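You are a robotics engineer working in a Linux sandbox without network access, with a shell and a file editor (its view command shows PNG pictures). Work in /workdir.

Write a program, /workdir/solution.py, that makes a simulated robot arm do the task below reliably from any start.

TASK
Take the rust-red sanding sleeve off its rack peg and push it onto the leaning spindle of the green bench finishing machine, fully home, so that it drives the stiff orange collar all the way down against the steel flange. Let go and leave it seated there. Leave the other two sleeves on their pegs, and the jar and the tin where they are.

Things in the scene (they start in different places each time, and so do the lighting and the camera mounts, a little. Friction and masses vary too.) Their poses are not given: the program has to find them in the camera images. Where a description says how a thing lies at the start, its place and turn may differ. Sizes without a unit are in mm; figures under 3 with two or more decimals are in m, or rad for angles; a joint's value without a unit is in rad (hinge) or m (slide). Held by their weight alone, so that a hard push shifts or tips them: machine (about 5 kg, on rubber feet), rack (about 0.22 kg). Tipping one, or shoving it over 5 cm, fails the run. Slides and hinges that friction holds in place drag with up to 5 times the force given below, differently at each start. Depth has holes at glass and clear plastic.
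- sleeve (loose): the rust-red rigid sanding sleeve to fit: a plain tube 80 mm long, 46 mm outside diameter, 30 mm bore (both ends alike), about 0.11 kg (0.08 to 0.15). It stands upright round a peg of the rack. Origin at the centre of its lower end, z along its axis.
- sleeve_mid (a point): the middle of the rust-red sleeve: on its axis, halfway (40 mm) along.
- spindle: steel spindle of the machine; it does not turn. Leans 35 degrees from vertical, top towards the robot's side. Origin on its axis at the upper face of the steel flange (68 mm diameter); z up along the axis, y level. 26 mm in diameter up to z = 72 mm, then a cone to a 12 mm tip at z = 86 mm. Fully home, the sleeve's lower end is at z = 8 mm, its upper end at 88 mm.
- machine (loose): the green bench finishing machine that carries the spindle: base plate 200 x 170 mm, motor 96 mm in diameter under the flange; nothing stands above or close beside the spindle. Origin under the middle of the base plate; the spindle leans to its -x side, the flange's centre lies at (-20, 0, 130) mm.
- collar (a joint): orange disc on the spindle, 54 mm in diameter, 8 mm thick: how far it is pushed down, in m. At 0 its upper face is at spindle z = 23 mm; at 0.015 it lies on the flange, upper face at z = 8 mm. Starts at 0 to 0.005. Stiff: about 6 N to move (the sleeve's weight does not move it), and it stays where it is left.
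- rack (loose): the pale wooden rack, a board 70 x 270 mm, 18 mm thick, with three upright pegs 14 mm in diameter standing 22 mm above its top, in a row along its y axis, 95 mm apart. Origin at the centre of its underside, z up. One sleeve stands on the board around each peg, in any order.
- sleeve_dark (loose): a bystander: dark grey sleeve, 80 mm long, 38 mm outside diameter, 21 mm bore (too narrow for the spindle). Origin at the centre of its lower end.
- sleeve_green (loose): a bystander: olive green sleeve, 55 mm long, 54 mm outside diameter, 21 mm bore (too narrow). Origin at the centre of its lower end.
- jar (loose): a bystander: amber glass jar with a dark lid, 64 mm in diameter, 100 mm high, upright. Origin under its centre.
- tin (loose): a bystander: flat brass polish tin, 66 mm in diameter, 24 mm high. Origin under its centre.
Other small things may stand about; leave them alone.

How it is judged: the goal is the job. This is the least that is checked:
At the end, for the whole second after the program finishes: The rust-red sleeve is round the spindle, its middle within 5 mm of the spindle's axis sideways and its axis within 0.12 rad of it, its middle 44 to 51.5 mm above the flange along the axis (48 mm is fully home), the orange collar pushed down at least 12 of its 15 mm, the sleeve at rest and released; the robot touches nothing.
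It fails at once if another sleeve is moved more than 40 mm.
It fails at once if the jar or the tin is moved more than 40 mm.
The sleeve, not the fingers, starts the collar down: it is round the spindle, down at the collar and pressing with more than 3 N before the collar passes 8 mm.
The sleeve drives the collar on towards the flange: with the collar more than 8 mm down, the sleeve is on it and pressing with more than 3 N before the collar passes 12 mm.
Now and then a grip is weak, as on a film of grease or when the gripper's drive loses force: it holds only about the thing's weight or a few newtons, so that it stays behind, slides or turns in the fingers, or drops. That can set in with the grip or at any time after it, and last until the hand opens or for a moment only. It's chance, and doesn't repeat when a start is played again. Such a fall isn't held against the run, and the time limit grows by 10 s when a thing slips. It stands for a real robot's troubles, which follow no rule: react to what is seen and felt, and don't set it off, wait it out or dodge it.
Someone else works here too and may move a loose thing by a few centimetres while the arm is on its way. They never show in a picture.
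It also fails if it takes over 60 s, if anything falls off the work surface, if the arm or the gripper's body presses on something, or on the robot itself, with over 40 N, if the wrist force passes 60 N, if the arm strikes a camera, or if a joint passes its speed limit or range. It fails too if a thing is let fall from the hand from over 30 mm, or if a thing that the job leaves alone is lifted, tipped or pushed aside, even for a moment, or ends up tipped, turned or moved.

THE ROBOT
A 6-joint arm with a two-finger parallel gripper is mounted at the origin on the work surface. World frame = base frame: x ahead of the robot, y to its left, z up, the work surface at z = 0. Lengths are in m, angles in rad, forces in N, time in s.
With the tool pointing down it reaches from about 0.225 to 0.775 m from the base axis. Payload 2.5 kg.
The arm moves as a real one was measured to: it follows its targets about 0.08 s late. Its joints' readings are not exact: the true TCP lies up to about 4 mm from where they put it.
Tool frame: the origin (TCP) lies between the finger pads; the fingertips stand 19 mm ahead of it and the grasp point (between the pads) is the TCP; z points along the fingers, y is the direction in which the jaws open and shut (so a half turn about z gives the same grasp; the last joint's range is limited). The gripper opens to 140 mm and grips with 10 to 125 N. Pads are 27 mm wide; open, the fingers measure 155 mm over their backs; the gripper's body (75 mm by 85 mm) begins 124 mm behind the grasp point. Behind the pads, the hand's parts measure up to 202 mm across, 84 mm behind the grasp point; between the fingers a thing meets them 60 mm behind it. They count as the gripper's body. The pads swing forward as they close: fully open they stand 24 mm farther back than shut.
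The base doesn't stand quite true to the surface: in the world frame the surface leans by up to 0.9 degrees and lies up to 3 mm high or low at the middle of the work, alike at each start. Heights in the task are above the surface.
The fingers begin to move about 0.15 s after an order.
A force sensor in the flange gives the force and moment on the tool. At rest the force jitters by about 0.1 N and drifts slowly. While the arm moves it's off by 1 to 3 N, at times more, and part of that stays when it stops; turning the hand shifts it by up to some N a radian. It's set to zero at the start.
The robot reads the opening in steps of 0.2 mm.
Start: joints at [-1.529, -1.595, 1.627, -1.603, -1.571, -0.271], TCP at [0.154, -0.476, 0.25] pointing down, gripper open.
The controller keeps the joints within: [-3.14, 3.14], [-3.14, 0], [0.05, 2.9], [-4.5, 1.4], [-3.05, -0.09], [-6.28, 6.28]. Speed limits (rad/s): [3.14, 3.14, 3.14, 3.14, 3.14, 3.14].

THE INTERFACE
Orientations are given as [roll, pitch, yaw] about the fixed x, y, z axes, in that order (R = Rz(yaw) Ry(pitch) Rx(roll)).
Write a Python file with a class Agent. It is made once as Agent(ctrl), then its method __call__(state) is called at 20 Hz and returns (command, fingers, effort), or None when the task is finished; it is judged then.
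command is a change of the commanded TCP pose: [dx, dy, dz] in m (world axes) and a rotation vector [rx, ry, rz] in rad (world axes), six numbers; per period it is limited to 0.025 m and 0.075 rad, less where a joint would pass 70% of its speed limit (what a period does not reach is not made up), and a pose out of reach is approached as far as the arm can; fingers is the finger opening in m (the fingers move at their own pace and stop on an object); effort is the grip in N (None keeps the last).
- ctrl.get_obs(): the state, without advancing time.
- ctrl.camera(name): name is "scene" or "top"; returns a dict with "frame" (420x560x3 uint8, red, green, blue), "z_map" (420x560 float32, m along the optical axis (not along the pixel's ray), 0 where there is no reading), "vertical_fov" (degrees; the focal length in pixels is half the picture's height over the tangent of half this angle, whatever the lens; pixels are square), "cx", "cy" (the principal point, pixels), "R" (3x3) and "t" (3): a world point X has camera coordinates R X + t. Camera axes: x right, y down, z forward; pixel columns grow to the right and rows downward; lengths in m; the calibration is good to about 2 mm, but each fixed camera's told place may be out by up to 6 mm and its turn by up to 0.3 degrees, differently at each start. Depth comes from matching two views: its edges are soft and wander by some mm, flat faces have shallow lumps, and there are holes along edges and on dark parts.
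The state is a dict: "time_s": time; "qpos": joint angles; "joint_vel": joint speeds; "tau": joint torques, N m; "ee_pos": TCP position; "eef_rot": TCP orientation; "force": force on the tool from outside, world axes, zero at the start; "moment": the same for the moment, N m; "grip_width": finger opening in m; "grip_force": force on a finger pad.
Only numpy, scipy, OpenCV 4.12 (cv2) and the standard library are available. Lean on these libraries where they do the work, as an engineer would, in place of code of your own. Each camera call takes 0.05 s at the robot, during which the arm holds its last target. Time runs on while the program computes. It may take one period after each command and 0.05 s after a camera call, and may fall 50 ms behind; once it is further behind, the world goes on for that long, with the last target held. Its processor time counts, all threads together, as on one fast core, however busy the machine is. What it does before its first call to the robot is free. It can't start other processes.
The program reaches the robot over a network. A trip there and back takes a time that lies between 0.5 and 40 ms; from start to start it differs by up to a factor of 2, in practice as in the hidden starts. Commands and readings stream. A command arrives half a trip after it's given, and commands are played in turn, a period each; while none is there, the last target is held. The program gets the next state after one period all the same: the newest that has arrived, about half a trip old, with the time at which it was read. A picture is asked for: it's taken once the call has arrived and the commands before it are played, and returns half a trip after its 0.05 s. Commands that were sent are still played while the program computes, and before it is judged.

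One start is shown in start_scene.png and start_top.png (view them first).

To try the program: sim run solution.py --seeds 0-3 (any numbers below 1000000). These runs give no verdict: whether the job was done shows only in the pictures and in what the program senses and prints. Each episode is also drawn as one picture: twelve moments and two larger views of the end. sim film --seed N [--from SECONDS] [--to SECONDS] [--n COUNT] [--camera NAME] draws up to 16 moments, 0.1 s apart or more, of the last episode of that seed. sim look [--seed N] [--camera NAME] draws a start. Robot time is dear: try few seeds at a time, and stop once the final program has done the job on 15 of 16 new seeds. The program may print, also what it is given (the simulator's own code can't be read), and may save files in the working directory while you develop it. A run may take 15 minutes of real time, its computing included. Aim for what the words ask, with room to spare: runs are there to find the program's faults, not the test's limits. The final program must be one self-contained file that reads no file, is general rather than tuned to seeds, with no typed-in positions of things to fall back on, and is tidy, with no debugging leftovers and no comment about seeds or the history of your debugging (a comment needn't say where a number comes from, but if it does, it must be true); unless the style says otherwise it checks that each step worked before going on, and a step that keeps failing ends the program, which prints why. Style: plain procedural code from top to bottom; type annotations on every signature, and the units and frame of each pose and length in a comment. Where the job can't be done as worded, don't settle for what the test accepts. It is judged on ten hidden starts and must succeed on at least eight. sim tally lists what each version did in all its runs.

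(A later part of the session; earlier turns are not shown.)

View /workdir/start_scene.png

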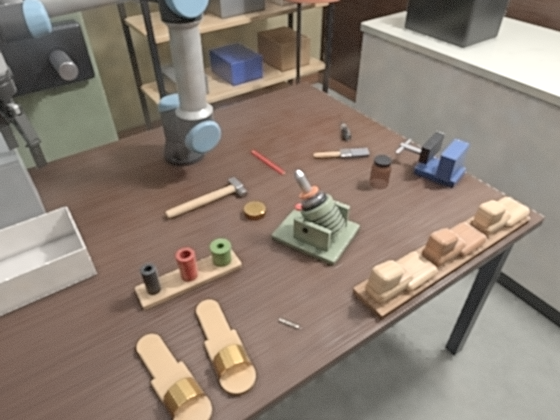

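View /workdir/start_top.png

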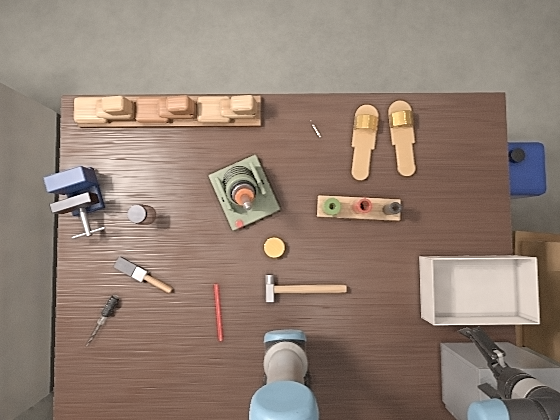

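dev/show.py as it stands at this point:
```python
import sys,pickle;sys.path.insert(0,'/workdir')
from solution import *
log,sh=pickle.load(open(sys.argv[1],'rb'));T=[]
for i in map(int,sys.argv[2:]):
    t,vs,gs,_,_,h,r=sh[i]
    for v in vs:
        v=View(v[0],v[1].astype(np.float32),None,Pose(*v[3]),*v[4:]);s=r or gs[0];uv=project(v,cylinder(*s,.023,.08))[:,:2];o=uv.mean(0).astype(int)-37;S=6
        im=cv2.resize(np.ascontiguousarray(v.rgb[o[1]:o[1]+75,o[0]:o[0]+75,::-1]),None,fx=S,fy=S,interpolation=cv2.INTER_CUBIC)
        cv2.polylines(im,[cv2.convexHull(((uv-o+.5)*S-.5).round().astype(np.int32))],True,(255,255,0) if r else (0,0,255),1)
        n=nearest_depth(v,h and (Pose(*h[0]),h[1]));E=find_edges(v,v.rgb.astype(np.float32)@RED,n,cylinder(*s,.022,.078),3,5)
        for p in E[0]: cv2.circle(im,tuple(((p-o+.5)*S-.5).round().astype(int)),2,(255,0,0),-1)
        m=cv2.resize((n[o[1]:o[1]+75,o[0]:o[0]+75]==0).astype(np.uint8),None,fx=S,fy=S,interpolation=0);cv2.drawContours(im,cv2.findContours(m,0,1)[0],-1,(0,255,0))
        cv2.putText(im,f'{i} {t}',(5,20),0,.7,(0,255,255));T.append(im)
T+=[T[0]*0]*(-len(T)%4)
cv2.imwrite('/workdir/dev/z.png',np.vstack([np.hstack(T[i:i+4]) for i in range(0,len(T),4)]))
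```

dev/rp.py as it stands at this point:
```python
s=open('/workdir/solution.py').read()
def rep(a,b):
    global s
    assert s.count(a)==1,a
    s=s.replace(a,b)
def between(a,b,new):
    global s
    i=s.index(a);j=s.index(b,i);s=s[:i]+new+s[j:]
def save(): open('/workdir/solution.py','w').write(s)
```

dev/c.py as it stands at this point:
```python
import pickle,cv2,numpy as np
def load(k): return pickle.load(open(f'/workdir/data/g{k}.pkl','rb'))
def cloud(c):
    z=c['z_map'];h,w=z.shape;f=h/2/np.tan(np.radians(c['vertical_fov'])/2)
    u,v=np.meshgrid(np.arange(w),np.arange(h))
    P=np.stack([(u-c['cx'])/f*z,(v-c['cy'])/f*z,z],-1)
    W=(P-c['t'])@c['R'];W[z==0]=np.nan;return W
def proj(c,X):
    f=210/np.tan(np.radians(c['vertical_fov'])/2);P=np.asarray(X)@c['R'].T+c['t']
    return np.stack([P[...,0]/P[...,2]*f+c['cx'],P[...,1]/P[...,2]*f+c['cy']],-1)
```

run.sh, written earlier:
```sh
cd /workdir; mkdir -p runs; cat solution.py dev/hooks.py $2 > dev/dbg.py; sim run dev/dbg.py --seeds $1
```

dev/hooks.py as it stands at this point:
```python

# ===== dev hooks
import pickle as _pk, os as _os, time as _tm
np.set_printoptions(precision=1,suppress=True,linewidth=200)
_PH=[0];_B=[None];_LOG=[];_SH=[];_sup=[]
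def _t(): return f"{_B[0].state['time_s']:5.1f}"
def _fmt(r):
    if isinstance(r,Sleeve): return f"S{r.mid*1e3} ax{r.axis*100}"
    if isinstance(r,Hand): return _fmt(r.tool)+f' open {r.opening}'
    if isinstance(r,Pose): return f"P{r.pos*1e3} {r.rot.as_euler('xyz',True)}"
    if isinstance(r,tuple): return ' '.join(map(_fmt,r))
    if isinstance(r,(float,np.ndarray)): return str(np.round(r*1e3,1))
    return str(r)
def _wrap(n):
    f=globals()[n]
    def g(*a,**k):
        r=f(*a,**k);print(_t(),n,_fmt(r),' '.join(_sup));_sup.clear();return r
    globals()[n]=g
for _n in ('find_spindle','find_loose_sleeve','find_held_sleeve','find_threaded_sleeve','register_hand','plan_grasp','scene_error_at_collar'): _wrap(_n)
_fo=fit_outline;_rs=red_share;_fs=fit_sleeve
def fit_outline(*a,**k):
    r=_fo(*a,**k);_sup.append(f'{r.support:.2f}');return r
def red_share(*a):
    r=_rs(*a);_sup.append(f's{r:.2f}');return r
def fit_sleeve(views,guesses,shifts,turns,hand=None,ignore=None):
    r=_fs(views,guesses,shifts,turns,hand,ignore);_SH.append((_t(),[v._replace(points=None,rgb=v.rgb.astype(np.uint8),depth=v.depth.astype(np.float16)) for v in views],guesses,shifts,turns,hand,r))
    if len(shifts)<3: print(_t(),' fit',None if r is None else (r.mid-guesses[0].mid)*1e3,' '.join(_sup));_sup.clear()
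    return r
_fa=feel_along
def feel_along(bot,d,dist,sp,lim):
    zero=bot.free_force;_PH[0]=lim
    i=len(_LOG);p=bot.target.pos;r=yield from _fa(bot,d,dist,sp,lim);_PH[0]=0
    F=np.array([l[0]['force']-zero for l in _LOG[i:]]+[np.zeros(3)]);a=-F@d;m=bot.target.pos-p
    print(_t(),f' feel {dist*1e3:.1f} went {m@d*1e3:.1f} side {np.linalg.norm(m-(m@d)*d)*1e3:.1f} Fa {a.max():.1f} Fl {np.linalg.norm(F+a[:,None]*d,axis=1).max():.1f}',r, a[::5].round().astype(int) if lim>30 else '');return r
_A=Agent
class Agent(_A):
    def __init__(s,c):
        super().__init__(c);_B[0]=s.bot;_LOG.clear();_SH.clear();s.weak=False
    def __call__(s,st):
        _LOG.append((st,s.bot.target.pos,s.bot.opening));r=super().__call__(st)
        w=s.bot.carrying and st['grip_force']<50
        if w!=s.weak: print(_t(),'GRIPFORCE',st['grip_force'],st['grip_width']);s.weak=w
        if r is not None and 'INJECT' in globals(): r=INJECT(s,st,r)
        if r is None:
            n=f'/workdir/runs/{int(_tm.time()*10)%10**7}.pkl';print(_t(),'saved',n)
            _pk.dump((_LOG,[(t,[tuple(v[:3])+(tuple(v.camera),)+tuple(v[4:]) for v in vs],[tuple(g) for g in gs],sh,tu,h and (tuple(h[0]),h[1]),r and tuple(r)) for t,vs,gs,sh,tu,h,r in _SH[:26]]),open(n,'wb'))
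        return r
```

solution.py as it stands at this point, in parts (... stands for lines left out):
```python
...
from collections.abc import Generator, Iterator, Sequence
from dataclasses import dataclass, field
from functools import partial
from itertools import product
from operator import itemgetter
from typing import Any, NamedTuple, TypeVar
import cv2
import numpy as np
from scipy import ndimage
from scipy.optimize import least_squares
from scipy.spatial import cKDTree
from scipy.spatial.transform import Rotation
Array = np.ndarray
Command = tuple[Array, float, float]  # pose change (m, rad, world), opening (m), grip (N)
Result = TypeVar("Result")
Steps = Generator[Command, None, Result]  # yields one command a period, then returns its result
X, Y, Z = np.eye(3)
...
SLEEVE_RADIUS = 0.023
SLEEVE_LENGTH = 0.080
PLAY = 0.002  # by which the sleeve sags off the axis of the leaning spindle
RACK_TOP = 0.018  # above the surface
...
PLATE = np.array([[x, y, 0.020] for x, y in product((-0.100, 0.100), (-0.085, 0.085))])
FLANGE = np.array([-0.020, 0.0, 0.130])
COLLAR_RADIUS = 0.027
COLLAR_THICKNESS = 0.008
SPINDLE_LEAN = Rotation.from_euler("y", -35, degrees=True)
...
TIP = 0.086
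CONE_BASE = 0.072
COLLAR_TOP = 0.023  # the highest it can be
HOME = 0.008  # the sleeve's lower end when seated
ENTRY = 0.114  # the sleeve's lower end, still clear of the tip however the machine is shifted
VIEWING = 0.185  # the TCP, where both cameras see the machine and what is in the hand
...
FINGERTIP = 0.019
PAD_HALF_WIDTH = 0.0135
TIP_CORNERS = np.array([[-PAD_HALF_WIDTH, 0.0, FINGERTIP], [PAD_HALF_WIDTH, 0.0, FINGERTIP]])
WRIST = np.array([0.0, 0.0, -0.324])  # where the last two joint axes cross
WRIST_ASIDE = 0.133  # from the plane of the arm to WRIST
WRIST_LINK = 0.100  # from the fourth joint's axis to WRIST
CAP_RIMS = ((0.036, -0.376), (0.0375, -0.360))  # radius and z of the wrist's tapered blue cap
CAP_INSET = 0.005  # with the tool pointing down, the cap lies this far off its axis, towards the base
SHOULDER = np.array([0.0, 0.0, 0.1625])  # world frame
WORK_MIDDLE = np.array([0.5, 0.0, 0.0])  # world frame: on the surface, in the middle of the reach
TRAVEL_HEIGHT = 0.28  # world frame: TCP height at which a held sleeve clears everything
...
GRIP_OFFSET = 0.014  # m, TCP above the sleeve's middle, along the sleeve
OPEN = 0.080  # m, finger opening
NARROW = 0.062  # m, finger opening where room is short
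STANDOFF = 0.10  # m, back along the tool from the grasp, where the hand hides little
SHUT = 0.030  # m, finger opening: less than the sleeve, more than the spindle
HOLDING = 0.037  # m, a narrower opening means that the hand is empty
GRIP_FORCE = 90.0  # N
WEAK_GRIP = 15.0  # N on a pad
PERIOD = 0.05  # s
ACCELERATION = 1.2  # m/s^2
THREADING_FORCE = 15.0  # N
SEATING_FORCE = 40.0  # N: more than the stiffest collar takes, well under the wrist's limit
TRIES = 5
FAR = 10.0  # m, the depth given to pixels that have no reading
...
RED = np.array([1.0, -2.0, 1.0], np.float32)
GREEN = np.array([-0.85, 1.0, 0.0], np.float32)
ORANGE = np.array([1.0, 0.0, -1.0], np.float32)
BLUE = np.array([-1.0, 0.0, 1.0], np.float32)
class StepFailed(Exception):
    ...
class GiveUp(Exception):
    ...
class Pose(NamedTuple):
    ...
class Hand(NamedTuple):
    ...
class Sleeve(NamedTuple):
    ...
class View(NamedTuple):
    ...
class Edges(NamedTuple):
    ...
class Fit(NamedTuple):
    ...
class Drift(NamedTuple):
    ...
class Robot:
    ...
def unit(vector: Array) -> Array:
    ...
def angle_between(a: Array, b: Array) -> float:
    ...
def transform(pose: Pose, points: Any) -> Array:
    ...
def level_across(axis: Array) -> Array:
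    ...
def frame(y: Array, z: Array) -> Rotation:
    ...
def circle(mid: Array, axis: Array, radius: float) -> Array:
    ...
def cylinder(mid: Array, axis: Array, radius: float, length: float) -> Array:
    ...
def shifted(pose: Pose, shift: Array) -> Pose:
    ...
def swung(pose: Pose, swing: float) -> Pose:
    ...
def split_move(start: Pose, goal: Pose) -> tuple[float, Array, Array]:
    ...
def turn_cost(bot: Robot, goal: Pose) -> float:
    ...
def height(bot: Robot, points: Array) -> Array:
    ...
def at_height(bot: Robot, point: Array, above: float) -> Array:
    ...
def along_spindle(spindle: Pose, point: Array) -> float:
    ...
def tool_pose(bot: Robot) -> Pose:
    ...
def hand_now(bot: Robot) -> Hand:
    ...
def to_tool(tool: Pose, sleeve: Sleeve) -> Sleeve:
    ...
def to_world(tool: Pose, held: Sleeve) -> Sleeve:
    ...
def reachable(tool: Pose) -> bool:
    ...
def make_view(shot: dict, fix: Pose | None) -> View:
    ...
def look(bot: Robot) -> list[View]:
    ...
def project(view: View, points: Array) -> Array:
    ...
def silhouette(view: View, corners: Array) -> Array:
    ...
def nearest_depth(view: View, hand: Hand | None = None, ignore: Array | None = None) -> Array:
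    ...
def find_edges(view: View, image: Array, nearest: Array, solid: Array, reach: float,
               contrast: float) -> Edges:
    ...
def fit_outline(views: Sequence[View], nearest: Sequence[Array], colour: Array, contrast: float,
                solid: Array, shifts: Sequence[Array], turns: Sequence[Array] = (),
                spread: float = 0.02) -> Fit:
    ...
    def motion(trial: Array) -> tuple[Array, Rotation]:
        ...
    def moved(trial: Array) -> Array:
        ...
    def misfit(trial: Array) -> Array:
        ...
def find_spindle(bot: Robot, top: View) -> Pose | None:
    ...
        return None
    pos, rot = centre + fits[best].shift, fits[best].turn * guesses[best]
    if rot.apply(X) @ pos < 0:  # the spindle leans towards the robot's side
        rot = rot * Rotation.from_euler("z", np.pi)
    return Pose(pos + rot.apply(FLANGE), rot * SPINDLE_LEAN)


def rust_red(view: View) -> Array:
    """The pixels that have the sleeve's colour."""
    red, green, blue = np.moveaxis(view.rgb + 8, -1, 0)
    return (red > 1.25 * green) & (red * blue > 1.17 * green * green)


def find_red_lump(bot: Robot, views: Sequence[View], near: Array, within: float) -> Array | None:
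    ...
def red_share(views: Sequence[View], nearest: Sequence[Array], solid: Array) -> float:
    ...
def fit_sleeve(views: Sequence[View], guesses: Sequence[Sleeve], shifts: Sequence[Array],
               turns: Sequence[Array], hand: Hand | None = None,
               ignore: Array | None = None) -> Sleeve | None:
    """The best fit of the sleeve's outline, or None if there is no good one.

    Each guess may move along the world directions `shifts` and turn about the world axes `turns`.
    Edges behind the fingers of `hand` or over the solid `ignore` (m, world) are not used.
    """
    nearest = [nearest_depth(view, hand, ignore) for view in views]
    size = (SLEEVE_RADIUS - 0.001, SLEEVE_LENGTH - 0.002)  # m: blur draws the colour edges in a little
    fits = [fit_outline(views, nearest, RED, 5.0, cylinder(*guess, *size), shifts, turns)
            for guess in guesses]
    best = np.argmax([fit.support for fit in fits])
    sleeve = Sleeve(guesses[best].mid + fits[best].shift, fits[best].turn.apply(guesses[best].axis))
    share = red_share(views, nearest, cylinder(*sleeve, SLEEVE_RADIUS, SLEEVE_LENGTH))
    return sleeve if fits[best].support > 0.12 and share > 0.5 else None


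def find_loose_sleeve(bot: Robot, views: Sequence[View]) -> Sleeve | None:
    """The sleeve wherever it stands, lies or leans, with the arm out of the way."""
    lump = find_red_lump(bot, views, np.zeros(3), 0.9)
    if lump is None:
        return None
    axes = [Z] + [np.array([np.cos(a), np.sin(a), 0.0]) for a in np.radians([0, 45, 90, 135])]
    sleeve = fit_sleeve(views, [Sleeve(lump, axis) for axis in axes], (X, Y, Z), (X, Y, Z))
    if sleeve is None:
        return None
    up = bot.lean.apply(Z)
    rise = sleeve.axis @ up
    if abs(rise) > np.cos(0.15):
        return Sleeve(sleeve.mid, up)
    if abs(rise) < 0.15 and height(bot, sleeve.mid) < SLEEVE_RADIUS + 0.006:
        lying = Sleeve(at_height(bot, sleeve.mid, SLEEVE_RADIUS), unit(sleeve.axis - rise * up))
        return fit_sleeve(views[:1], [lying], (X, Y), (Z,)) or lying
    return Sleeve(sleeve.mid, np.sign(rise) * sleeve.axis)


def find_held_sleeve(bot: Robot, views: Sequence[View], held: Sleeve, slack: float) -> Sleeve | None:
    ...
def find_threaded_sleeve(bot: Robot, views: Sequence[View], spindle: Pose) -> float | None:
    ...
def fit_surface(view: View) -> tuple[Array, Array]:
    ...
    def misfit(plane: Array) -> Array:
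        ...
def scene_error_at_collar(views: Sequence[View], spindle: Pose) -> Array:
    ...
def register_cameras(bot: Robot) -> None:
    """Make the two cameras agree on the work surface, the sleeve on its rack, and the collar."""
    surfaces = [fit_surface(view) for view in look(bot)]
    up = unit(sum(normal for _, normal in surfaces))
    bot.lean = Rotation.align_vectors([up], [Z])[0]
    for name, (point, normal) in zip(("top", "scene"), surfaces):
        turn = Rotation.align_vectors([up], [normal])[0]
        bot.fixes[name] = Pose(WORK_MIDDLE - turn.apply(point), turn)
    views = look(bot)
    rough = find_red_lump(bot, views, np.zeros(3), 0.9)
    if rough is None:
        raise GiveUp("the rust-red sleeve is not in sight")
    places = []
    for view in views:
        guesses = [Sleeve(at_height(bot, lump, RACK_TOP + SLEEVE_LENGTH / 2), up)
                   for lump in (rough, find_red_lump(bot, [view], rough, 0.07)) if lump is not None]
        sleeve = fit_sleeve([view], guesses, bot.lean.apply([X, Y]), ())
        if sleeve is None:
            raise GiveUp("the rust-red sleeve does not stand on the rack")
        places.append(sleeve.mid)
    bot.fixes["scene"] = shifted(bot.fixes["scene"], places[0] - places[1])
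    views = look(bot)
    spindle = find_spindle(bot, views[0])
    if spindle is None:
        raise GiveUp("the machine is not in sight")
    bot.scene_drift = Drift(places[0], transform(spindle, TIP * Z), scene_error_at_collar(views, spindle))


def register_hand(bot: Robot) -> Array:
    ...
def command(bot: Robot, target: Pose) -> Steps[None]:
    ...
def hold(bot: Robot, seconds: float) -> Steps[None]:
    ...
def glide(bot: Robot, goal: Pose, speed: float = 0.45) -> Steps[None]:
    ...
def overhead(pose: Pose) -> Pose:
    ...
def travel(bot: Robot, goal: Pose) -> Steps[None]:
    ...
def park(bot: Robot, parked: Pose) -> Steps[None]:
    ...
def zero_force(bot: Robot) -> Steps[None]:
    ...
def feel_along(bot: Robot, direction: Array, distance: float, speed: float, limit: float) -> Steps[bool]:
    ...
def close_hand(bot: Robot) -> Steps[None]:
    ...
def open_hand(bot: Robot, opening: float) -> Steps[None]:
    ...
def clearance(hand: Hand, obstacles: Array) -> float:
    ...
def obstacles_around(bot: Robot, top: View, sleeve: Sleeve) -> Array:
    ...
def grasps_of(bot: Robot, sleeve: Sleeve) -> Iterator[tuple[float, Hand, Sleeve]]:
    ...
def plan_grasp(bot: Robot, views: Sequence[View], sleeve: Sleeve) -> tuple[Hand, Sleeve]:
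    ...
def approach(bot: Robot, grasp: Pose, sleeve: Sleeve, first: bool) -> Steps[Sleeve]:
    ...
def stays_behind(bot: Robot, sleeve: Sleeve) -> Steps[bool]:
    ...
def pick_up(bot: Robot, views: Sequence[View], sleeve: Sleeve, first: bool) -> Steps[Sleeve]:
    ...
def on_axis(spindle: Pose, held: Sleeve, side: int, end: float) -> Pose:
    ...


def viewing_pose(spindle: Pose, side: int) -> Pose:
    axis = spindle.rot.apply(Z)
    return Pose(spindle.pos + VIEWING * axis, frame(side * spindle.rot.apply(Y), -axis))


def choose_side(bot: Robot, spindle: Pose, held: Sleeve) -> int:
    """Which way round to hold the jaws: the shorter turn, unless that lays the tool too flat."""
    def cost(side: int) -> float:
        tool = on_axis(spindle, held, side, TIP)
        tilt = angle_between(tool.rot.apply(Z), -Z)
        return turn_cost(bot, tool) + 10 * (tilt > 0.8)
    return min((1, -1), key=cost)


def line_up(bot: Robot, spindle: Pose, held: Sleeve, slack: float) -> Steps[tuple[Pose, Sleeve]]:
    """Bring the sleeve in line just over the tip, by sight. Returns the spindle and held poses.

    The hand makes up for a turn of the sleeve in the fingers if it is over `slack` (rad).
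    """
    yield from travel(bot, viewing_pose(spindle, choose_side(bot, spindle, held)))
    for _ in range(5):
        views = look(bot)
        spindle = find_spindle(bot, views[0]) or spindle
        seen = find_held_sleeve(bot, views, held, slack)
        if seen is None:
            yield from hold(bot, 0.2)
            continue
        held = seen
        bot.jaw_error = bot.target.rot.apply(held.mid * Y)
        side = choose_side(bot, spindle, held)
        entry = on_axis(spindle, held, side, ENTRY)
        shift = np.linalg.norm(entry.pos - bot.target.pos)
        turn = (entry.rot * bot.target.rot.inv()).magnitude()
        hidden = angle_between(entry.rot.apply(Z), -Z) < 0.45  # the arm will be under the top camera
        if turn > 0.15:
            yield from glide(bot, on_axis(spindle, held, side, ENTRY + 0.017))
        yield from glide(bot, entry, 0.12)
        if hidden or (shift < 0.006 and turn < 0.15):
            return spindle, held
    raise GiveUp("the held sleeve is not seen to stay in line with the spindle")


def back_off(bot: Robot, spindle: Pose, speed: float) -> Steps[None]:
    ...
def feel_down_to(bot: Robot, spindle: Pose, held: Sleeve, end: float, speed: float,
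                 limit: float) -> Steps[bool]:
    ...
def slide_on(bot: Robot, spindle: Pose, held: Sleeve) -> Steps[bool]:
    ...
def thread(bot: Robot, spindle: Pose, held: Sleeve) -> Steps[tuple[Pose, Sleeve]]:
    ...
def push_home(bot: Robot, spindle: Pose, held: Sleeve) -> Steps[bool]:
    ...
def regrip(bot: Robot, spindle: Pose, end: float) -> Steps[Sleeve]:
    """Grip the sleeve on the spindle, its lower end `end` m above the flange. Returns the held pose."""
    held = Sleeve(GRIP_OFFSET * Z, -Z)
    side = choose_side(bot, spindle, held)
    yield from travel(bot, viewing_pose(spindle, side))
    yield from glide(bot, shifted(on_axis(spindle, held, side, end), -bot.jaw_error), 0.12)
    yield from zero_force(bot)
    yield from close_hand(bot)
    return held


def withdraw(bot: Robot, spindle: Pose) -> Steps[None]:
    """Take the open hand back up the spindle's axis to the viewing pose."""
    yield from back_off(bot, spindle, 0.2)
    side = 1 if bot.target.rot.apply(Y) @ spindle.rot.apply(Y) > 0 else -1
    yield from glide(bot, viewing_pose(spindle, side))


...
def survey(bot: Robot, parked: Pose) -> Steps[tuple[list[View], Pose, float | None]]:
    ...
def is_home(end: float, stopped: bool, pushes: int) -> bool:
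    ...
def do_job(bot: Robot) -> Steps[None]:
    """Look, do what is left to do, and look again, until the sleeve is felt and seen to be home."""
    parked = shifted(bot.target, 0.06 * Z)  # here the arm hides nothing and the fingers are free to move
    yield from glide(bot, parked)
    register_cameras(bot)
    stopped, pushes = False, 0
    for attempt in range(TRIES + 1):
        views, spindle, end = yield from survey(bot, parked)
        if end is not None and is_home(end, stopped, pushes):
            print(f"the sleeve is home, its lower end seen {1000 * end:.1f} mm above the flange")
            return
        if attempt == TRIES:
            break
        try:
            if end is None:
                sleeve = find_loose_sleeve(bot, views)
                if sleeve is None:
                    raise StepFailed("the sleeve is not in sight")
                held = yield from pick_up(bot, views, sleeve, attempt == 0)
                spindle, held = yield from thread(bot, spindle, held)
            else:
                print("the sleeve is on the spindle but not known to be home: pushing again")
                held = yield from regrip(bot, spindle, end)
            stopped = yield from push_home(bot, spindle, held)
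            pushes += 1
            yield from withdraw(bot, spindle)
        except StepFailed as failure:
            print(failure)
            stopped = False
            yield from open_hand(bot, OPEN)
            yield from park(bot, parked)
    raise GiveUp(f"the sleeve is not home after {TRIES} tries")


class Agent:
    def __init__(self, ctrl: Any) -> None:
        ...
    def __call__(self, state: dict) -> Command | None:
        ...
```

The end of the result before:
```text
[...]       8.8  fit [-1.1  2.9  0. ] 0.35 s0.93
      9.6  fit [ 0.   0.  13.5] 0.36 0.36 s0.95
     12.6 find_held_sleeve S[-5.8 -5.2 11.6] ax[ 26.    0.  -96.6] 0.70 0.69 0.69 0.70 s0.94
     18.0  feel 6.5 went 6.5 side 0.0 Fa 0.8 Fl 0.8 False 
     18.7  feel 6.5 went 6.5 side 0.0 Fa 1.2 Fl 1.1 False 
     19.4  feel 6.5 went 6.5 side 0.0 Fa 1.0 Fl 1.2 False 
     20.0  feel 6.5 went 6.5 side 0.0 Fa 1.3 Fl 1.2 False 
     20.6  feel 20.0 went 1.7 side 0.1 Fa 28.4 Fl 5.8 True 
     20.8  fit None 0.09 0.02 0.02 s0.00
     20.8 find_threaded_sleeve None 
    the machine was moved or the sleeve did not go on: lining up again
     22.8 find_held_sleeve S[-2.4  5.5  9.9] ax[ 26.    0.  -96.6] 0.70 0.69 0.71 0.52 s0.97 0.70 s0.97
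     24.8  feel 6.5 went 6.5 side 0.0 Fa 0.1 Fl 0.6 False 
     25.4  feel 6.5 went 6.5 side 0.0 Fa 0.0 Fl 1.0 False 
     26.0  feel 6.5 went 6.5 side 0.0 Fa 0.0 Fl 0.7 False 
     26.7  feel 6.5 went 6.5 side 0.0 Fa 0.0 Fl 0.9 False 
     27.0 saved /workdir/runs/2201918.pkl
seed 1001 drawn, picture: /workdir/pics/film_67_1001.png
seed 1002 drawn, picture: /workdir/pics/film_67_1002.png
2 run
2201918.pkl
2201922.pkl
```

```bash
cd /workdir; rm runs/2201922.pkl; python3 dev/show.py runs/2201918.pkl 0 1 3; cp dev/z.png dev/z1.png; rm runs/*; cat > dev/inj_stop.py <<'E'

_fsp=find_spindle
def find_spindle(b,top):
    r=_fsp(b,top)
    if b.state['time_s']>24: _pk.dump((b.lean,[top[0],top[1],top[2],tuple(top[3]),top[4],top[5]]),open(f"/workdir/dev/top_{b.state['time_s']:.0f}.pkl",'wb'))
    return r
def INJECT(s,st,r):
    return None if st['time_s']>31 else r
E
bash dev/run.sh 1001-1001 dev/inj_stop.py | grep -e find_spindle -e "^     [23]"; python3 dev/show.py runs/*.pkl 0 1 -1 -2;python3 -c "
import cv2,numpy as np;cv2.imwrite('dev/z.png',np.vstack([cv2.imread('dev/z1.png'),cv2.imread('dev/z.png')]))"; ls dev/top*
```

View /workdir/dev/z.png

```text
      0.7 find_spindle P[513.1  31.3 130.1] [  0.5 -34.7  23. ] 0.97 0.25
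      0.7 find_spindle P[513.1  31.3 130.1] [  0.5 -34.7  23. ] 0.97 0.26
     12.6 find_spindle P[509.5  36.6 130.1] [  0.5 -34.7  23. ] 0.87 0.46
     13.4 find_spindle P[509.5  36.5 130.1] [  0.5 -34.7  23. ] 0.87 0.46
     14.6 find_spindle P[509.4  36.5 130.1] [  0.5 -34.7  23. ] 0.86 0.46
     15.2 find_spindle P[509.4  36.4 130.1] [  0.5 -34.7  23. ] 0.85 0.46
     15.8 find_spindle P[509.4  36.4 130.1] [  0.5 -34.7  22.9] 0.86 0.46
     16.4 find_spindle None 0.46 0.53
     23.5  feel 33.0 went 23.1 side 0.7 Fa 45.5 Fl 12.6 True [ 1  0  0  0  0  0 12 11 11 11 12 12 12 25 46]
     25.9 find_spindle None 0.46 0.39
     28.7 find_spindle P[ 305.3 -613.3  128.6] [ -0.5 -34.8 -90. ] 0.57 0.48
     28.7  fit None 0.01 0.01 0.00 s0.00
     28.7 find_threaded_sleeve None 
     28.7 find_loose_sleeve S[481.7  23.7 165.2] ax[-51.8 -21.6  82.7] 0.86 0.72 0.73 0.52 0.58 s0.95
     28.7 plan_grasp P[474.5  20.6 176.8] [ 180.    34.2 -157.3] open 0.08 S[481.7  23.7 165.2] ax[-51.8 -21.6  82.7] 
     31.1 saved /workdir/runs/2202689.pkl
dev/top_26.pkl
dev/top_29.pkl
Traceback (most recent call last):
  File "/workdir/dev/show.py", line 8, in <module>
    im=cv2.resize(np.ascontiguousarray(v.rgb[o[1]:o[1]+75,o[0]:o[0]+75,::-1]),None,fx=S,fy=S,interpolation=cv2.INTER_CUBIC)
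cv2.error: OpenCV(4.12.0) /io/opencv/modules/imgproc/src/resize.cpp:4208: error: (-215:Assertion failed) !ssize.empty() in function 'resize'
```

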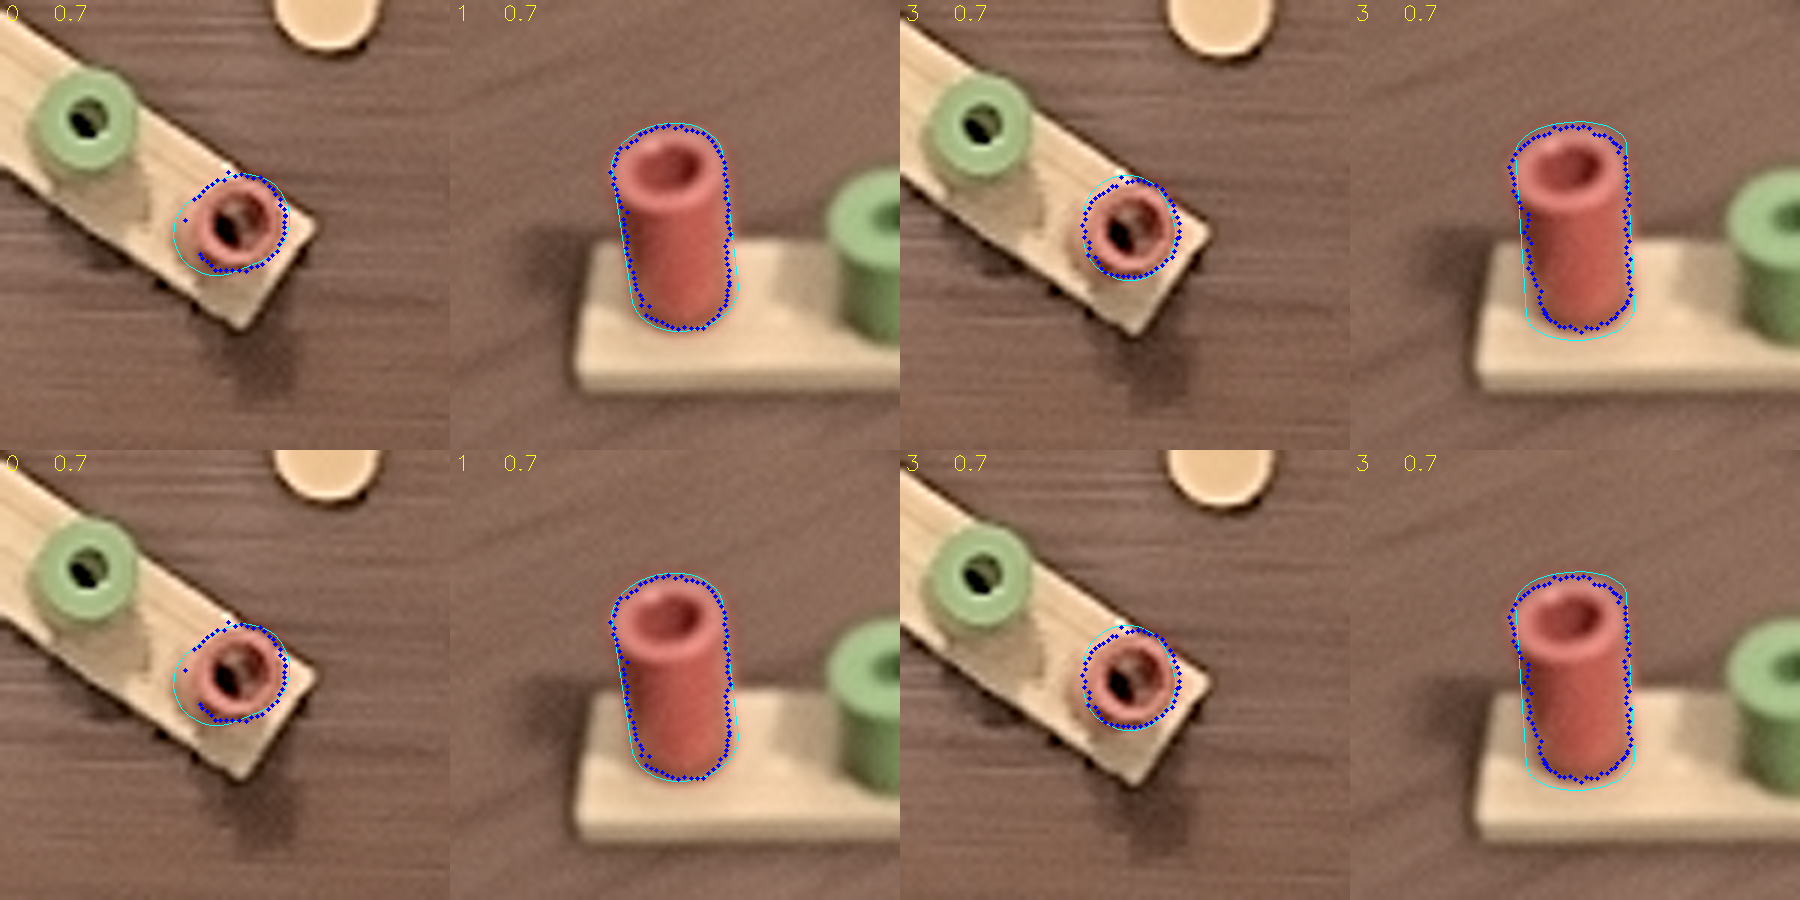

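```bash
cd /workdir/dev; cat > ed11.py <<'E'
from rp import *
between("def find_spindle(","def rust_red",'''def guess_machine(bot: Robot, top: View) -> Iterator[Pose]:
    """Rough poses of the machine: the footprints of the greenish things that are as tall as its motor."""
    red, green, blue = np.moveaxis(top.rgb, -1, 0)
    above = height(bot, top.points)
    paint = (red < 1.04 * green) & (blue < 0.93 * green) & (above > 0.008) & (above < 0.16)
    blobs, _ = ndimage.label(ndimage.binary_closing(paint))
    tall = paint & (above > 0.105) & (blobs > 0)
    sizes = np.bincount(blobs[tall], minlength=1)  # pixels
    for blob in np.argsort(-sizes)[:3]:
        if sizes[blob] < 100:
            return
        motor = np.median(top.points[tall & (blobs == blob)][:, :2], axis=0)
        body = top.points[paint & (blobs == blob)][:, :2]
        body = body[np.linalg.norm(body - motor, axis=1) < 0.16]
        (x, y), _, degrees = cv2.minAreaRect((1000 * body).astype(np.float32))  # mm
        for extra in (0, 90):
            yield Pose(at_height(bot, np.array([x, y, 0.0]) / 1000, 0.0),
                       bot.lean * Rotation.from_euler("z", degrees + extra, degrees=True))


def find_spindle(bot: Robot, top: View) -> Pose | None:
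    """The spindle's frame, from the machine's base plate in the top view; None if it is hidden."""
    nearest = [nearest_depth(top)]
    guesses = list(guess_machine(bot, top))
    fits = [fit_outline([top], nearest, GREEN, 2.0, transform(guess, PLATE),
                        bot.lean.apply([X, Y]), [bot.lean.apply(Z)]) for guess in guesses]
    supports = [fit.support for fit in fits]
    if max(supports, default=0.0) < 0.62:
        return None
    best = np.argmax(supports)
    pos, rot = guesses[best].pos + fits[best].shift, fits[best].turn * guesses[best].rot
    if rot.apply(X) @ pos < 0:  # the spindle leans towards the robot's side
        rot = rot * Rotation.from_euler("z", np.pi)
    return Pose(pos + rot.apply(FLANGE), rot * SPINDLE_LEAN)


''')
rep('''    if abs(rise) > np.cos(0.15):
        return Sleeve(sleeve.mid, up)
''','''    if abs(rise) > np.cos(0.5):  # from above, a small lean is hard to tell from none
        upright = Sleeve(sleeve.mid, up)
        return fit_sleeve(views, [upright], (X, Y, Z), ()) or upright
''')
rep('''        side = choose_side(bot, spindle, held)
        entry =''','''        side = choose_side(bot, spindle, held)
        if side != side_now(bot, spindle):  # the measurement holds only for the jaws this way round
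            yield from back_off(bot, spindle, 0.12)
            yield from glide(bot, viewing_pose(spindle, side))
            continue
        entry =''')
rep('''    side = 1 if bot.target.rot.apply(Y) @ spindle.rot.apply(Y) > 0 else -1
    yield from glide(bot, viewing_pose(spindle, side))''','''    yield from glide(bot, viewing_pose(spindle, side_now(bot, spindle)))''')
rep('''def choose_side(''','''def side_now(bot: Robot, spindle: Pose) -> int:
    """1 if the tool's y axis points along the spindle's, -1 if against it."""
    return 1 if bot.target.rot.apply(Y) @ spindle.rot.apply(Y) > 0 else -1


def choose_side(''')
rep("    for _ in range(5):\n        views = look(bot)\n        spindle = find","    for _ in range(6):\n        views = look(bot)\n        spindle = find")
rep('''                    raise StepFailed("the sleeve is not in sight")
''','''                    raise StepFailed("the sleeve is not in sight")
                if np.linalg.norm(sleeve.mid - transform(spindle, CONE_BASE * Z)) < 0.035:
                    raise StepFailed("the sleeve is at the spindle, but it is not clear how far on")
''')
save()
E
python3 ed11.py; cat > t9.py <<'E'
import sys,pickle,glob;sys.path.insert(0,'/workdir')
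from solution import *
import solution as S
from c import load
np.set_printoptions(precision=1,suppress=True,linewidth=200)
fo=S.fit_outline;sup=[]
def f(*a,**k):
    r=fo(*a,**k);sup.append(round(float(r.support),2));return r
S.fit_outline=f;T=[]
def show(b,top):
    sup.clear();sp=find_spindle(b,top);r,g,bl=np.moveaxis(top.rgb,-1,0);a=height(b,top.points)
    paint=(r<1.04*g)&(bl<.93*g)&(a>.008)&(a<.16);blobs,_=ndimage.label(ndimage.binary_closing(paint));sz=np.sort(np.bincount(blobs[paint&(a>.105)&(blobs>0)]))[::-1][:3]
    print(sp.pos*1e3,sup,sz);im=top.rgb[...,::-1].astype(np.uint8).copy();im[paint]=(255,0,255);im[paint&(a>.105)]=(0,255,0);T.append(im)
for fn in ('top_26.pkl','top_29.pkl'):
    lean,v=pickle.load(open(fn,'rb'));b=Robot(None,None,None,0);b.lean=lean;show(b,View(*v[:3],Pose(*v[3]),*v[4:]))
for k in range(8): show(Robot(None,None,None,0),make_view(load(k)['top'][0],None))
cv2.imwrite('z.png',np.hstack(T[:3]))
E
python3 t9.py
```

View /workdir/dev/z.png

```text
[509.6  36.5 130.1] [0.96, 0.46] [265   0   0]
[509.6  36.6 130.1] [0.96, 0.46] [272   0   0]
[598.2 218.2 130. ] [0.47, 0.88] [349   0   0]
[493.1 337.2 130. ] [0.93, 0.46] [336   1   0]
[506.2 117.3 130. ] [0.27, 0.95] [389   2   1]
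[582.6 105.7 130. ] [0.97, 0.46] [380  12   5]
[592.5 146.4 130. ] [0.46, 0.93] [298   4   2]
[607.1 162.1 130. ] [0.97, 0.27] [309   0   0]
[535.6 232.4 130. ] [0.97, 0.28] [190   1   0]
[623.8 267.1 130. ] [0.86, 0.5] [345   3   1]
```

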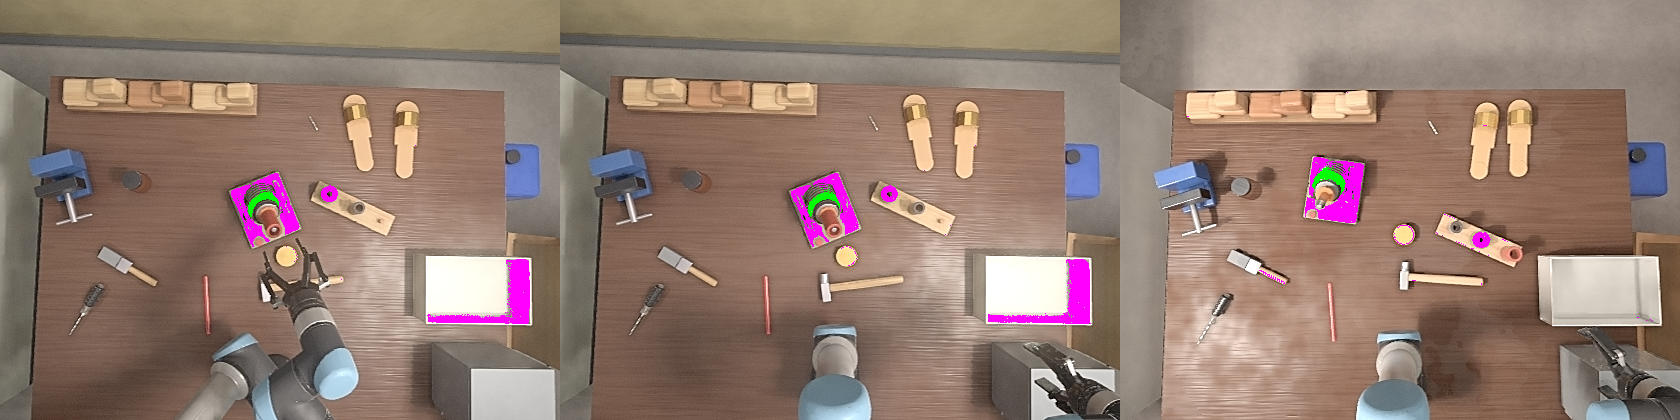

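```bash
cd /workdir/dev; cat > ed12.py <<'E'
from rp import *
rep("if sizes[blob] < 100:","if sizes[blob] < 40:")
rep('''               turns: Sequence[Array], hand: Hand | None = None,
               ignore: Array | None = None) -> Sleeve | None:
    """The best fit of the sleeve's outline, or None if there is no good one.
''','''               turns: Sequence[Array], hand: Hand | None = None, ignore: Array | None = None,
               least_red: float = 0.5) -> Sleeve | None:
    """The best fit of the sleeve's outline, or None if less than `least_red` of it is rust-red.
''')
rep("share > 0.5 else","share > least_red else")
rep("bot.lean.apply([X, Y]), ())\n        if sleeve is None:","bot.lean.apply([X, Y]), (), least_red=0.2)\n        if sleeve is None:")
save()
E
python3 ed12.py; sed -i 's/hand=None,ignore=None):/hand=None,ignore=None,**k):/; s/r=_fs(views,guesses,shifts,turns,hand,ignore)/r=_fs(views,guesses,shifts,turns,hand,ignore,**k)/' hooks.py; cat > inj_perc.py <<'E'

def approach(*a):
    _SH.clear();raise GiveUp('x');yield
E
bash run.sh 2000-2023 dev/inj_perc.py | grep -v -e drawn -e peaks -e printed -e saved -e "up: x" -e threaded | sed 's/ *0\.[0-9] / /; s/ax\[[^]]*\]//; s/ open.*//; s/find_//; s/: ran.*//; s/scene_error_at_//' | tr -s ' ' | tr '\n' '|' | sed 's/|seed/\nseed/g'
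```

```text
seed 2000| fit [-1.2 -1.8 -0. ] 0.90 0.90 s0.86| fit [-0.4 1.9 0. ] 0.85 0.84 s0.92| spindle P[566. 201.5 130.3] [ 0.2 -34.9 10.1] 0.95 0.46| collar [ 4. -2. 0.] 0.86 0.91| spindle P[565.9 201.6 130.3] [ 0.2 -34.9 10.1] 0.96 0.46| fit None 0.08 0.07 0.07 s0.00| loose_sleeve S[ 525.8 -327.1 56.7] 0.90 0.63 0.46 0.48 0.52 s0.91 0.82 s0.91| plan_grasp P[ 525.9 -327.1 70.7] [ 179.8 0.1 -105. ]
seed 2001| fit [ 0.3 -2.7 -0. ] 0.96 0.96 s0.85| fit [-2.9 4.7 0. ] 0.81 0.80 s0.97| spindle P[551.8 219. 131.1] [ 0.5 -34.9 27. ] 0.98 0.25| collar [ 5.9 -5. 0. ] 0.81 0.72| spindle P[551.9 219. 131.1] [ 0.5 -34.9 27. ] 0.98 0.25| fit None 0.00 0.00 0.00 s0.01| loose_sleeve S[ 432.7 -262.7 56.4] 0.94 0.67 0.93 0.54 0.66 s0.94 0.90 s0.94| plan_grasp P[ 432.8 -262.8 70.4] [ 179.6 0.2 -120. ]
seed 2002| fit [ 4.2 2.4 -0. ] 0.92 0.89 s0.88| fit [-5. 0.5 0. ] 0.92 0.91 s0.96| spindle P[516.1 302.8 131.2] [ 0.3 -34.6 -3. ] 0.52 0.86| collar [ 8.3 -5.7 0. ] 0.91 0.90| spindle P[516. 302.9 131.2] [ 0.3 -34.6 -2.9] 0.52 0.88| fit None 0.06 0.07 0.07 s0.07| loose_sleeve S[ 543.3 -386.9 55.6] 0.96 0.63 0.97 0.40 0.53 s0.94 0.93 s0.93| plan_grasp P[ 543.4 -387. 69.6] [179.6 0.2 -90. ]
seed 2003| fit [-1.8 -0.4 0. ] 0.89 0.85 s0.87| fit [-4.2 2.2 0. ] 0.97 0.97 s0.98| spindle P[584.8 187.2 130.8] [ 0.6 -34.9 28.3] 0.97 0.25| collar [ 5.2 -2.6 0. ] 0.84 0.81| spindle P[584.8 187.2 130.8] [ 0.6 -34.9 28.3] 0.97 0.23| fit None 0.00 0.00 0.00 s0.00| loose_sleeve S[ 531.3 -172.4 55.8] 0.87 0.71 0.66 0.35 0.60 s0.96 0.83 s0.95| plan_grasp P[ 531.4 -172.5 69.8] [179.7 0.4 -90. ]
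seed 2004| fit [-4.8 1.6 0. ] 0.76 0.76 s0.79| fit [-1.4 1.5 0. ] 0.85 0.85 s0.84| spindle P[666.4 45.3 129.9] [ 0.3 -35. 15.9] 0.98 0.27| collar [ 4.5 -5.9 0. ] 0.91 0.81| spindle P[666.4 45.4 129.9] [ 0.3 -35. 15.9] 0.98 0.29| fit None 0.06 0.00 0.00 s0.00| loose_sleeve S[ 537.1 -211. 57.3] 0.95 0.66 0.36 0.43 0.60 s0.81 0.85 s0.82| plan_grasp P[ 537.2 -211. 71.3] [-179.9 0.2 -45. ]
seed 2005| fit [ 4.9 -5.6 -0.1] 1.00 1.00 s0.88| fit [-3. 1.8 0. ] 1.00 1.00 s0.97| spindle P[650.9 96.2 129.7] [ 0.6 -34.8 24.7] 0.97 0.26| collar [ 5. -4. 0.] 0.85 0.85| spindle P[650.8 96.2 129.7] [ 0.6 -34.8 24.6] 0.98 0.29| fit None 0.15 0.00 0.07 s0.00| loose_sleeve S[ 517.3 -132.3 56.8] 0.99 0.68 0.58 0.48 0.67 s0.95 0.99 s0.95| plan_grasp P[ 517.3 -132.4 70.8] [179.8 0.5 -75. ]
seed 2006| fit [ 7.1 0.4 -0. ] 0.89 0.96 s0.89| fit [-5.6 2.8 0. ] 0.91 0.91 s0.90| spindle P[581.2 213.2 130.4] [ 0.2 -34.9 4.5] 0.96 0.27| collar [ 5.7 -5.1 0. ] 0.88 0.93| spindle P[581.2 213.2 130.4] [ 0.2 -34.9 4.5] 0.96 0.27| fit None 0.10 0.07 0.07 s0.00| loose_sleeve S[ 573. -178.6 56.9] 0.95 0.60 0.95 0.88 0.62 s0.91 0.92 s0.89| plan_grasp P[ 573. -178.6 70.9] [179.9 0.1 -90. ]
seed 2007| fit [ 9. 0.1 -0. ] 0.81 0.85 s0.81| fit [-6.2 1.9 0. ] 1.00 1.00 s0.95| spindle P[560.8 114.7 130.2] [ 0.4 -34.8 15.9] 0.97 0.49| collar [ 6.4 -4.2 0. ] 0.88 0.83| spindle P[560.8 114.7 130.2] [ 0.4 -34.8 15.9] 0.97 0.28| fit None 0.09 0.00 0.07 s0.00| loose_sleeve S[ 619.7 -136. 56.8] 0.99 0.71 0.99 0.44 0.69 s0.92 0.91 s0.91| plan_grasp P[ 619.8 -136.1 70.8] [180. 0.4 -45. ]
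seed 2008| fit [-2.3 -5.4 -0. ] 0.96 0.96 s0.81| fit [-3.9 3.6 0. ] 0.92 0.92 s0.91| spindle P[608.8 193.1 130.2] [ 0.2 -34.7 -8.4] 0.46 0.93 0.16 0.12| collar [ 5.9 -3.2 0. ] 0.87 0.84| spindle P[608.8 193.1 130.2] [ 0.2 -34.7 -8.4] 0.46 0.92 0.15 0.15 0.12 0.14| fit None 0.07 0.07 0.07 s0.04| loose_sleeve S[ 609.8 -144.4 55.2] 0.91 0.72 0.57 0.44 0.70 s0.89 0.85 s0.89| plan_grasp P[ 609.9 -144.4 69.2] [-180. 0.4 -30. ]
seed 2009| fit [3.3 4.8 0. ] 0.83 0.87 s0.79| fit [-1.5 1. 0. ] 0.95 0.93 s0.95| spindle P[512. 199.3 130.9] [ 0.4 -34.7 7.1] 0.90 0.46| collar [ 4.4 -2.8 0. ] 0.93 1.00| spindle P[512.1 199.2 130.9] [ 0.4 -34.7 7. ] 0.88 0.46| fit None 0.13 0.02 0.02 s0.00| loose_sleeve S[ 590.1 -129.8 56. ] 1.00 0.65 0.64 0.93 0.67 s0.91 0.88 s0.91| plan_grasp P[ 590.2 -129.8 70. ] [179.8 0.4 -60. ]
seed 2010| fit [-2.6 0.1 0. ] 0.87 0.87 s0.88| fit [-3.4 0.7 0. ] 0.68 0.67 s0.75| spindle P[586.3 150.9 130.4] [ 0.4 -34.7 0.1] 0.98 0.28| collar [3.2 2. 0. ] 0.87 0.78| spindle P[586.3 150.9 130.4] [ 0.4 -34.7 0.1] 0.26 0.98| fit None 0.08 0.00 0.01 s0.00| loose_sleeve S[ 608. -135. 56.6] 0.74 0.51 0.45 0.38 0.53 s0.79 0.75 s0.78| plan_grasp P[ 608. -135.1 70.6] [179.9 0.5 -60. ]
seed 2011| fit [-1.5 -4.2 -0. ] 0.75 0.75 s0.79| fit [2.2 3.7 0. ] 0.92 0.91 s0.92| spindle P[605.8 148.1 130.5] [ 0.3 -34.9 0.3] 0.98 0.46| collar [ 2.2 -2.1 0. ] 0.88 0.91| spindle P[605.8 148.2 130.5] [ 0.3 -34.9 0.3] 0.98 0.46| fit None 0.09 0.00 0.00 s0.00| loose_sleeve S[ 522.9 -344.3 56.2] 0.95 0.67 0.94 0.39 0.66 s0.89 0.88 s0.89| plan_grasp P[ 522.9 -344.4 70.2] [179.9 0.3 -75. ]
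seed 2012| fit [ -7.1 -11. 0. ] 1.00 1.00 s0.90| fit [-2.8 6.3 0. ] 0.93 0.92 s0.90| spindle P[617.2 151.8 129.8] [ 0.3 -34.6 2. ] 0.97 0.46 0.05 0.01| collar [ 7.6 -5.7 0. ] 0.84 0.81| spindle P[617.2 151.8 129.8] [ 0.3 -34.6 2.1] 0.97 0.25 0.06 0.21| fit None 0.00 0.00 0.02 s0.02| loose_sleeve S[486.3 -95.2 57.8] 0.96 0.70 0.30 0.71 0.66 s0.91 0.95 s0.90| plan_grasp P[486.4 -95.2 71.8] [180. 0.4 -30. ]
seed 2013| fit [-3.2 -0.4 0. ] 0.77 0.79 s0.69| fit [-2.2 2.8 0. ] 0.96 0.97 s0.97| spindle P[580.3 131.8 130.2] [ 0.3 -34.9 26.3] 0.97 0.46| collar [ 3.9 -2.1 0. ] 0.89 0.83| spindle P[580.3 131.8 130.2] [ 0.3 -34.9 26.4] 0.97 0.46| fit None 0.12 0.00 0.00 s0.00| loose_sleeve S[ 589. -165.3 57.3] 0.97 0.63 0.94 0.62 0.66 s0.90 0.87 s0.89| plan_grasp P[ 589.1 -165.4 71.3] [179.9 0.2 -75. ]
seed 2014| fit [ 0.8 -0.4 -0. ] 1.00 1.00 s0.90| fit [-2.4 1.9 0. ] 0.99 0.99 s0.97| spindle P[639.6 208.5 129.6] [ 0.2 -34.7 11.3] 0.94 0.46| collar [ 7.6 -1.9 0. ] 0.84 0.83| spindle P[639.6 208.5 129.6] [ 0.2 -34.7 11.3] 0.95 0.46| fit None 0.15 0.00 0.07 s0.00| loose_sleeve S[ 541.8 -117.6 57.6] 0.99 0.70 0.48 0.45 0.67 s0.96 0.99 s0.95| plan_grasp P[ 541.9 -117.6 71.6] [179.8 0.2 -60. ]
seed 2015| fit [ 5.8 0.3 -0. ] 0.92 0.94 s0.55| fit [-2.4 0.7 0. ] 0.77 0.78 s0.83| spindle P[592.9 128. 130. ] [ 0.4 -34.8 27.1] 0.98 0.26| collar [ 0.1 -2.7 0. ] 0.82 0.85| spindle P[592.9 128. 130. ] [ 0.4 -34.8 27.1] 0.98 0.28| fit None 0.06 0.06 0.00 s0.00| loose_sleeve S[ 413.1 -157.6 57.1] 0.90 0.65 0.60 0.52 0.68 s0.75 0.76 s0.75| plan_grasp P[ 413.2 -157.7 71.1] [ 179.6 0.1 -105. ]
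seed 2016| fit [ 4.7 -3.5 -0. ] 0.92 0.92 s0.81| fit [-6.5 5.7 0. ] 0.91 0.91 s0.95| spindle P[558.6 198.5 130.6] [ 0.2 -35. 6.4] 0.96 0.30| collar [7.5 0.5 0. ] 0.88 0.91| spindle P[558.6 198.5 130.6] [ 0.2 -35. 6.4] 0.96 0.48| fit None 0.02 0.02 0.02 s0.05| loose_sleeve S[644.6 -15.1 57.7] 0.94 0.62 0.44 0.67 0.65 s0.90 0.94 s0.90| plan_grasp P[644.6 -15.1 71.7] [-179.9 0.1 -45. ]
seed 2017| fit [-7.8 -4.8 0. ] 0.91 0.91 s0.86| fit [ 4.5 3.7 -0. ] 0.92 0.93 s0.93| spindle P[663.3 63.4 129.5] [ 0.5 -34.7 8.2] 0.97 0.25| collar [ 1.6 -3.1 0. ] 0.85 0.76| spindle P[663.3 63.5 129.5] [ 0.5 -34.7 8.2] 0.97 0.25| fit None 0.00 0.00 0.00 s0.00| loose_sleeve S[ 424.5 -233. 55.6] 0.94 0.62 0.94 0.60 0.66 s0.91 0.93 s0.91| plan_grasp P[ 424.6 -233.1 69.6] [179.8 0.4 -75. ]
seed 2018| fit [-6.6 1.9 0. ] 0.92 0.90 s0.83| fit [1. 1.9 0. ] 0.93 0.92 s0.86| spindle P[481.1 106.2 130.9] [ 0.6 -34.9 27.8] 0.97 0.25| collar [-0.6 -1.2 0. ] 0.87 0.85| spindle P[481.1 106.2 130.9] [ 0.6 -34.9 27.8] 0.97 0.27| fit None 0.06 0.03 0.05 s0.00| loose_sleeve S[ 535.5 -335.1 55.3] 0.94 0.63 0.94 0.40 0.66 s0.86 0.94 s0.85| plan_grasp P[ 535.5 -335.2 69.3] [179.8 0.5 -75. ]
seed 2019| fit [ 0.4 -3.4 -0. ] 0.92 0.93 s0.88| fit [-2.3 2.3 0. ] 0.91 0.91 s0.89| spindle P[579.5 228.2 130.6] [ 0.5 -34.8 27.2] 0.97 0.29| collar [ 2.9 -0.1 0. ] 0.82 0.79| spindle P[579.5 228.2 130.6] [ 0.5 -34.8 27.2] 0.97 0.48| fit None 0.11 0.00 0.00 s0.00| loose_sleeve S[ 610. -340.1 55.6] 0.88 0.58 0.88 0.46 0.55 s0.89 0.89 s0.90| plan_grasp P[ 610.1 -340.1 69.6] [180. 0.4 -45. ]
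seed 2020| fit [ 5.4 0.9 -0. ] 0.72 0.72 s0.80| fit [-1.6 1.7 0. ] 0.92 0.92 s0.94| spindle P[622.7 215.5 130.3] [ 0.3 -34.9 17.9] 0.97 0.26| collar [ 2.5 -0.4 0. ] 0.88 0.85| spindle P[622.7 215.5 130.3] [ 0.3 -34.9 17.9] 0.97 0.23 0.24 0.28| fit None 0.04 0.00 0.05 s0.04| loose_sleeve S[ 520.5 -199.2 57.3] 0.95 0.65 0.88 0.84 0.70 s0.89 0.88 s0.89| plan_grasp P[ 520.6 -199.3 71.3] [180. 0.3 -45. ]
seed 2021| fit [-4.7 4.3 0. ] 0.65 0.65 s0.73| fit [-0.9 2. 0. ] 0.96 0.96 s0.95| spindle P[603.1 232.6 130.9] [ 0.3 -34.9 2.9] 0.89 0.46| collar [ 5.8 -11. 0. ] 0.82 1.00| spindle P[603.1 232.6 130.9] [ 0.3 -34.9 2.8] 0.93 0.46| fit None 0.07 0.06 0.06 s0.05| loose_sleeve S[ 561.8 -384.8 56.2] 0.86 0.68 0.86 0.54 0.66 s0.89 0.84 s0.89| plan_grasp P[ 561.8 -384.8 70.2] [-180. 0.3 -60. ]
seed 2022| fit [-4.4 -4.5 0. ] 0.86 0.84 s0.81| fit [ 0.9 3.9 -0. ] 0.95 0.96 s0.92| spindle P[482.6 151.8 130.2] [ -0. -34.7 -6.5] 0.47 0.96| collar [ 3.6 -4.7 0. ] 0.95 0.67| spindle P[482.6 151.8 130.2] [ -0. -34.7 -6.5] 0.27 0.97| fit None 0.02 0.00 0.00 s0.00| loose_sleeve S[ 538.9 -271. 58.2] 0.99 0.67 0.99 0.59 0.65 s0.89 0.97 s0.89| plan_grasp P[ 539. -271. 72.2] [179.7 0.1 -75. ]
seed 2023| fit [-3.4 1.1 0. ] 0.80 0.80 s0.85| fit [-1.8 2.9 0. ] 0.86 0.88 s0.95| spindle P[445.7 248. 130.8] [ 0.2 -34.7 7.8] 0.90 0.46| collar [ 6. -1.5 0. ] 0.93 0.85| spindle P[445.7 248. 130.8] [ 0.2 -34.7 7.9] 0.89 0.46| fit None 0.07 0.07 0.07 s0.09| loose_sleeve S[ 536.9 -167. 57.2] 0.88 0.57 0.39 0.40 0.58 s0.91 0.87 s0.91| plan_grasp P[ 537. -167. 71.2] [179.8 0.3 -60. ]|24 run|
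```

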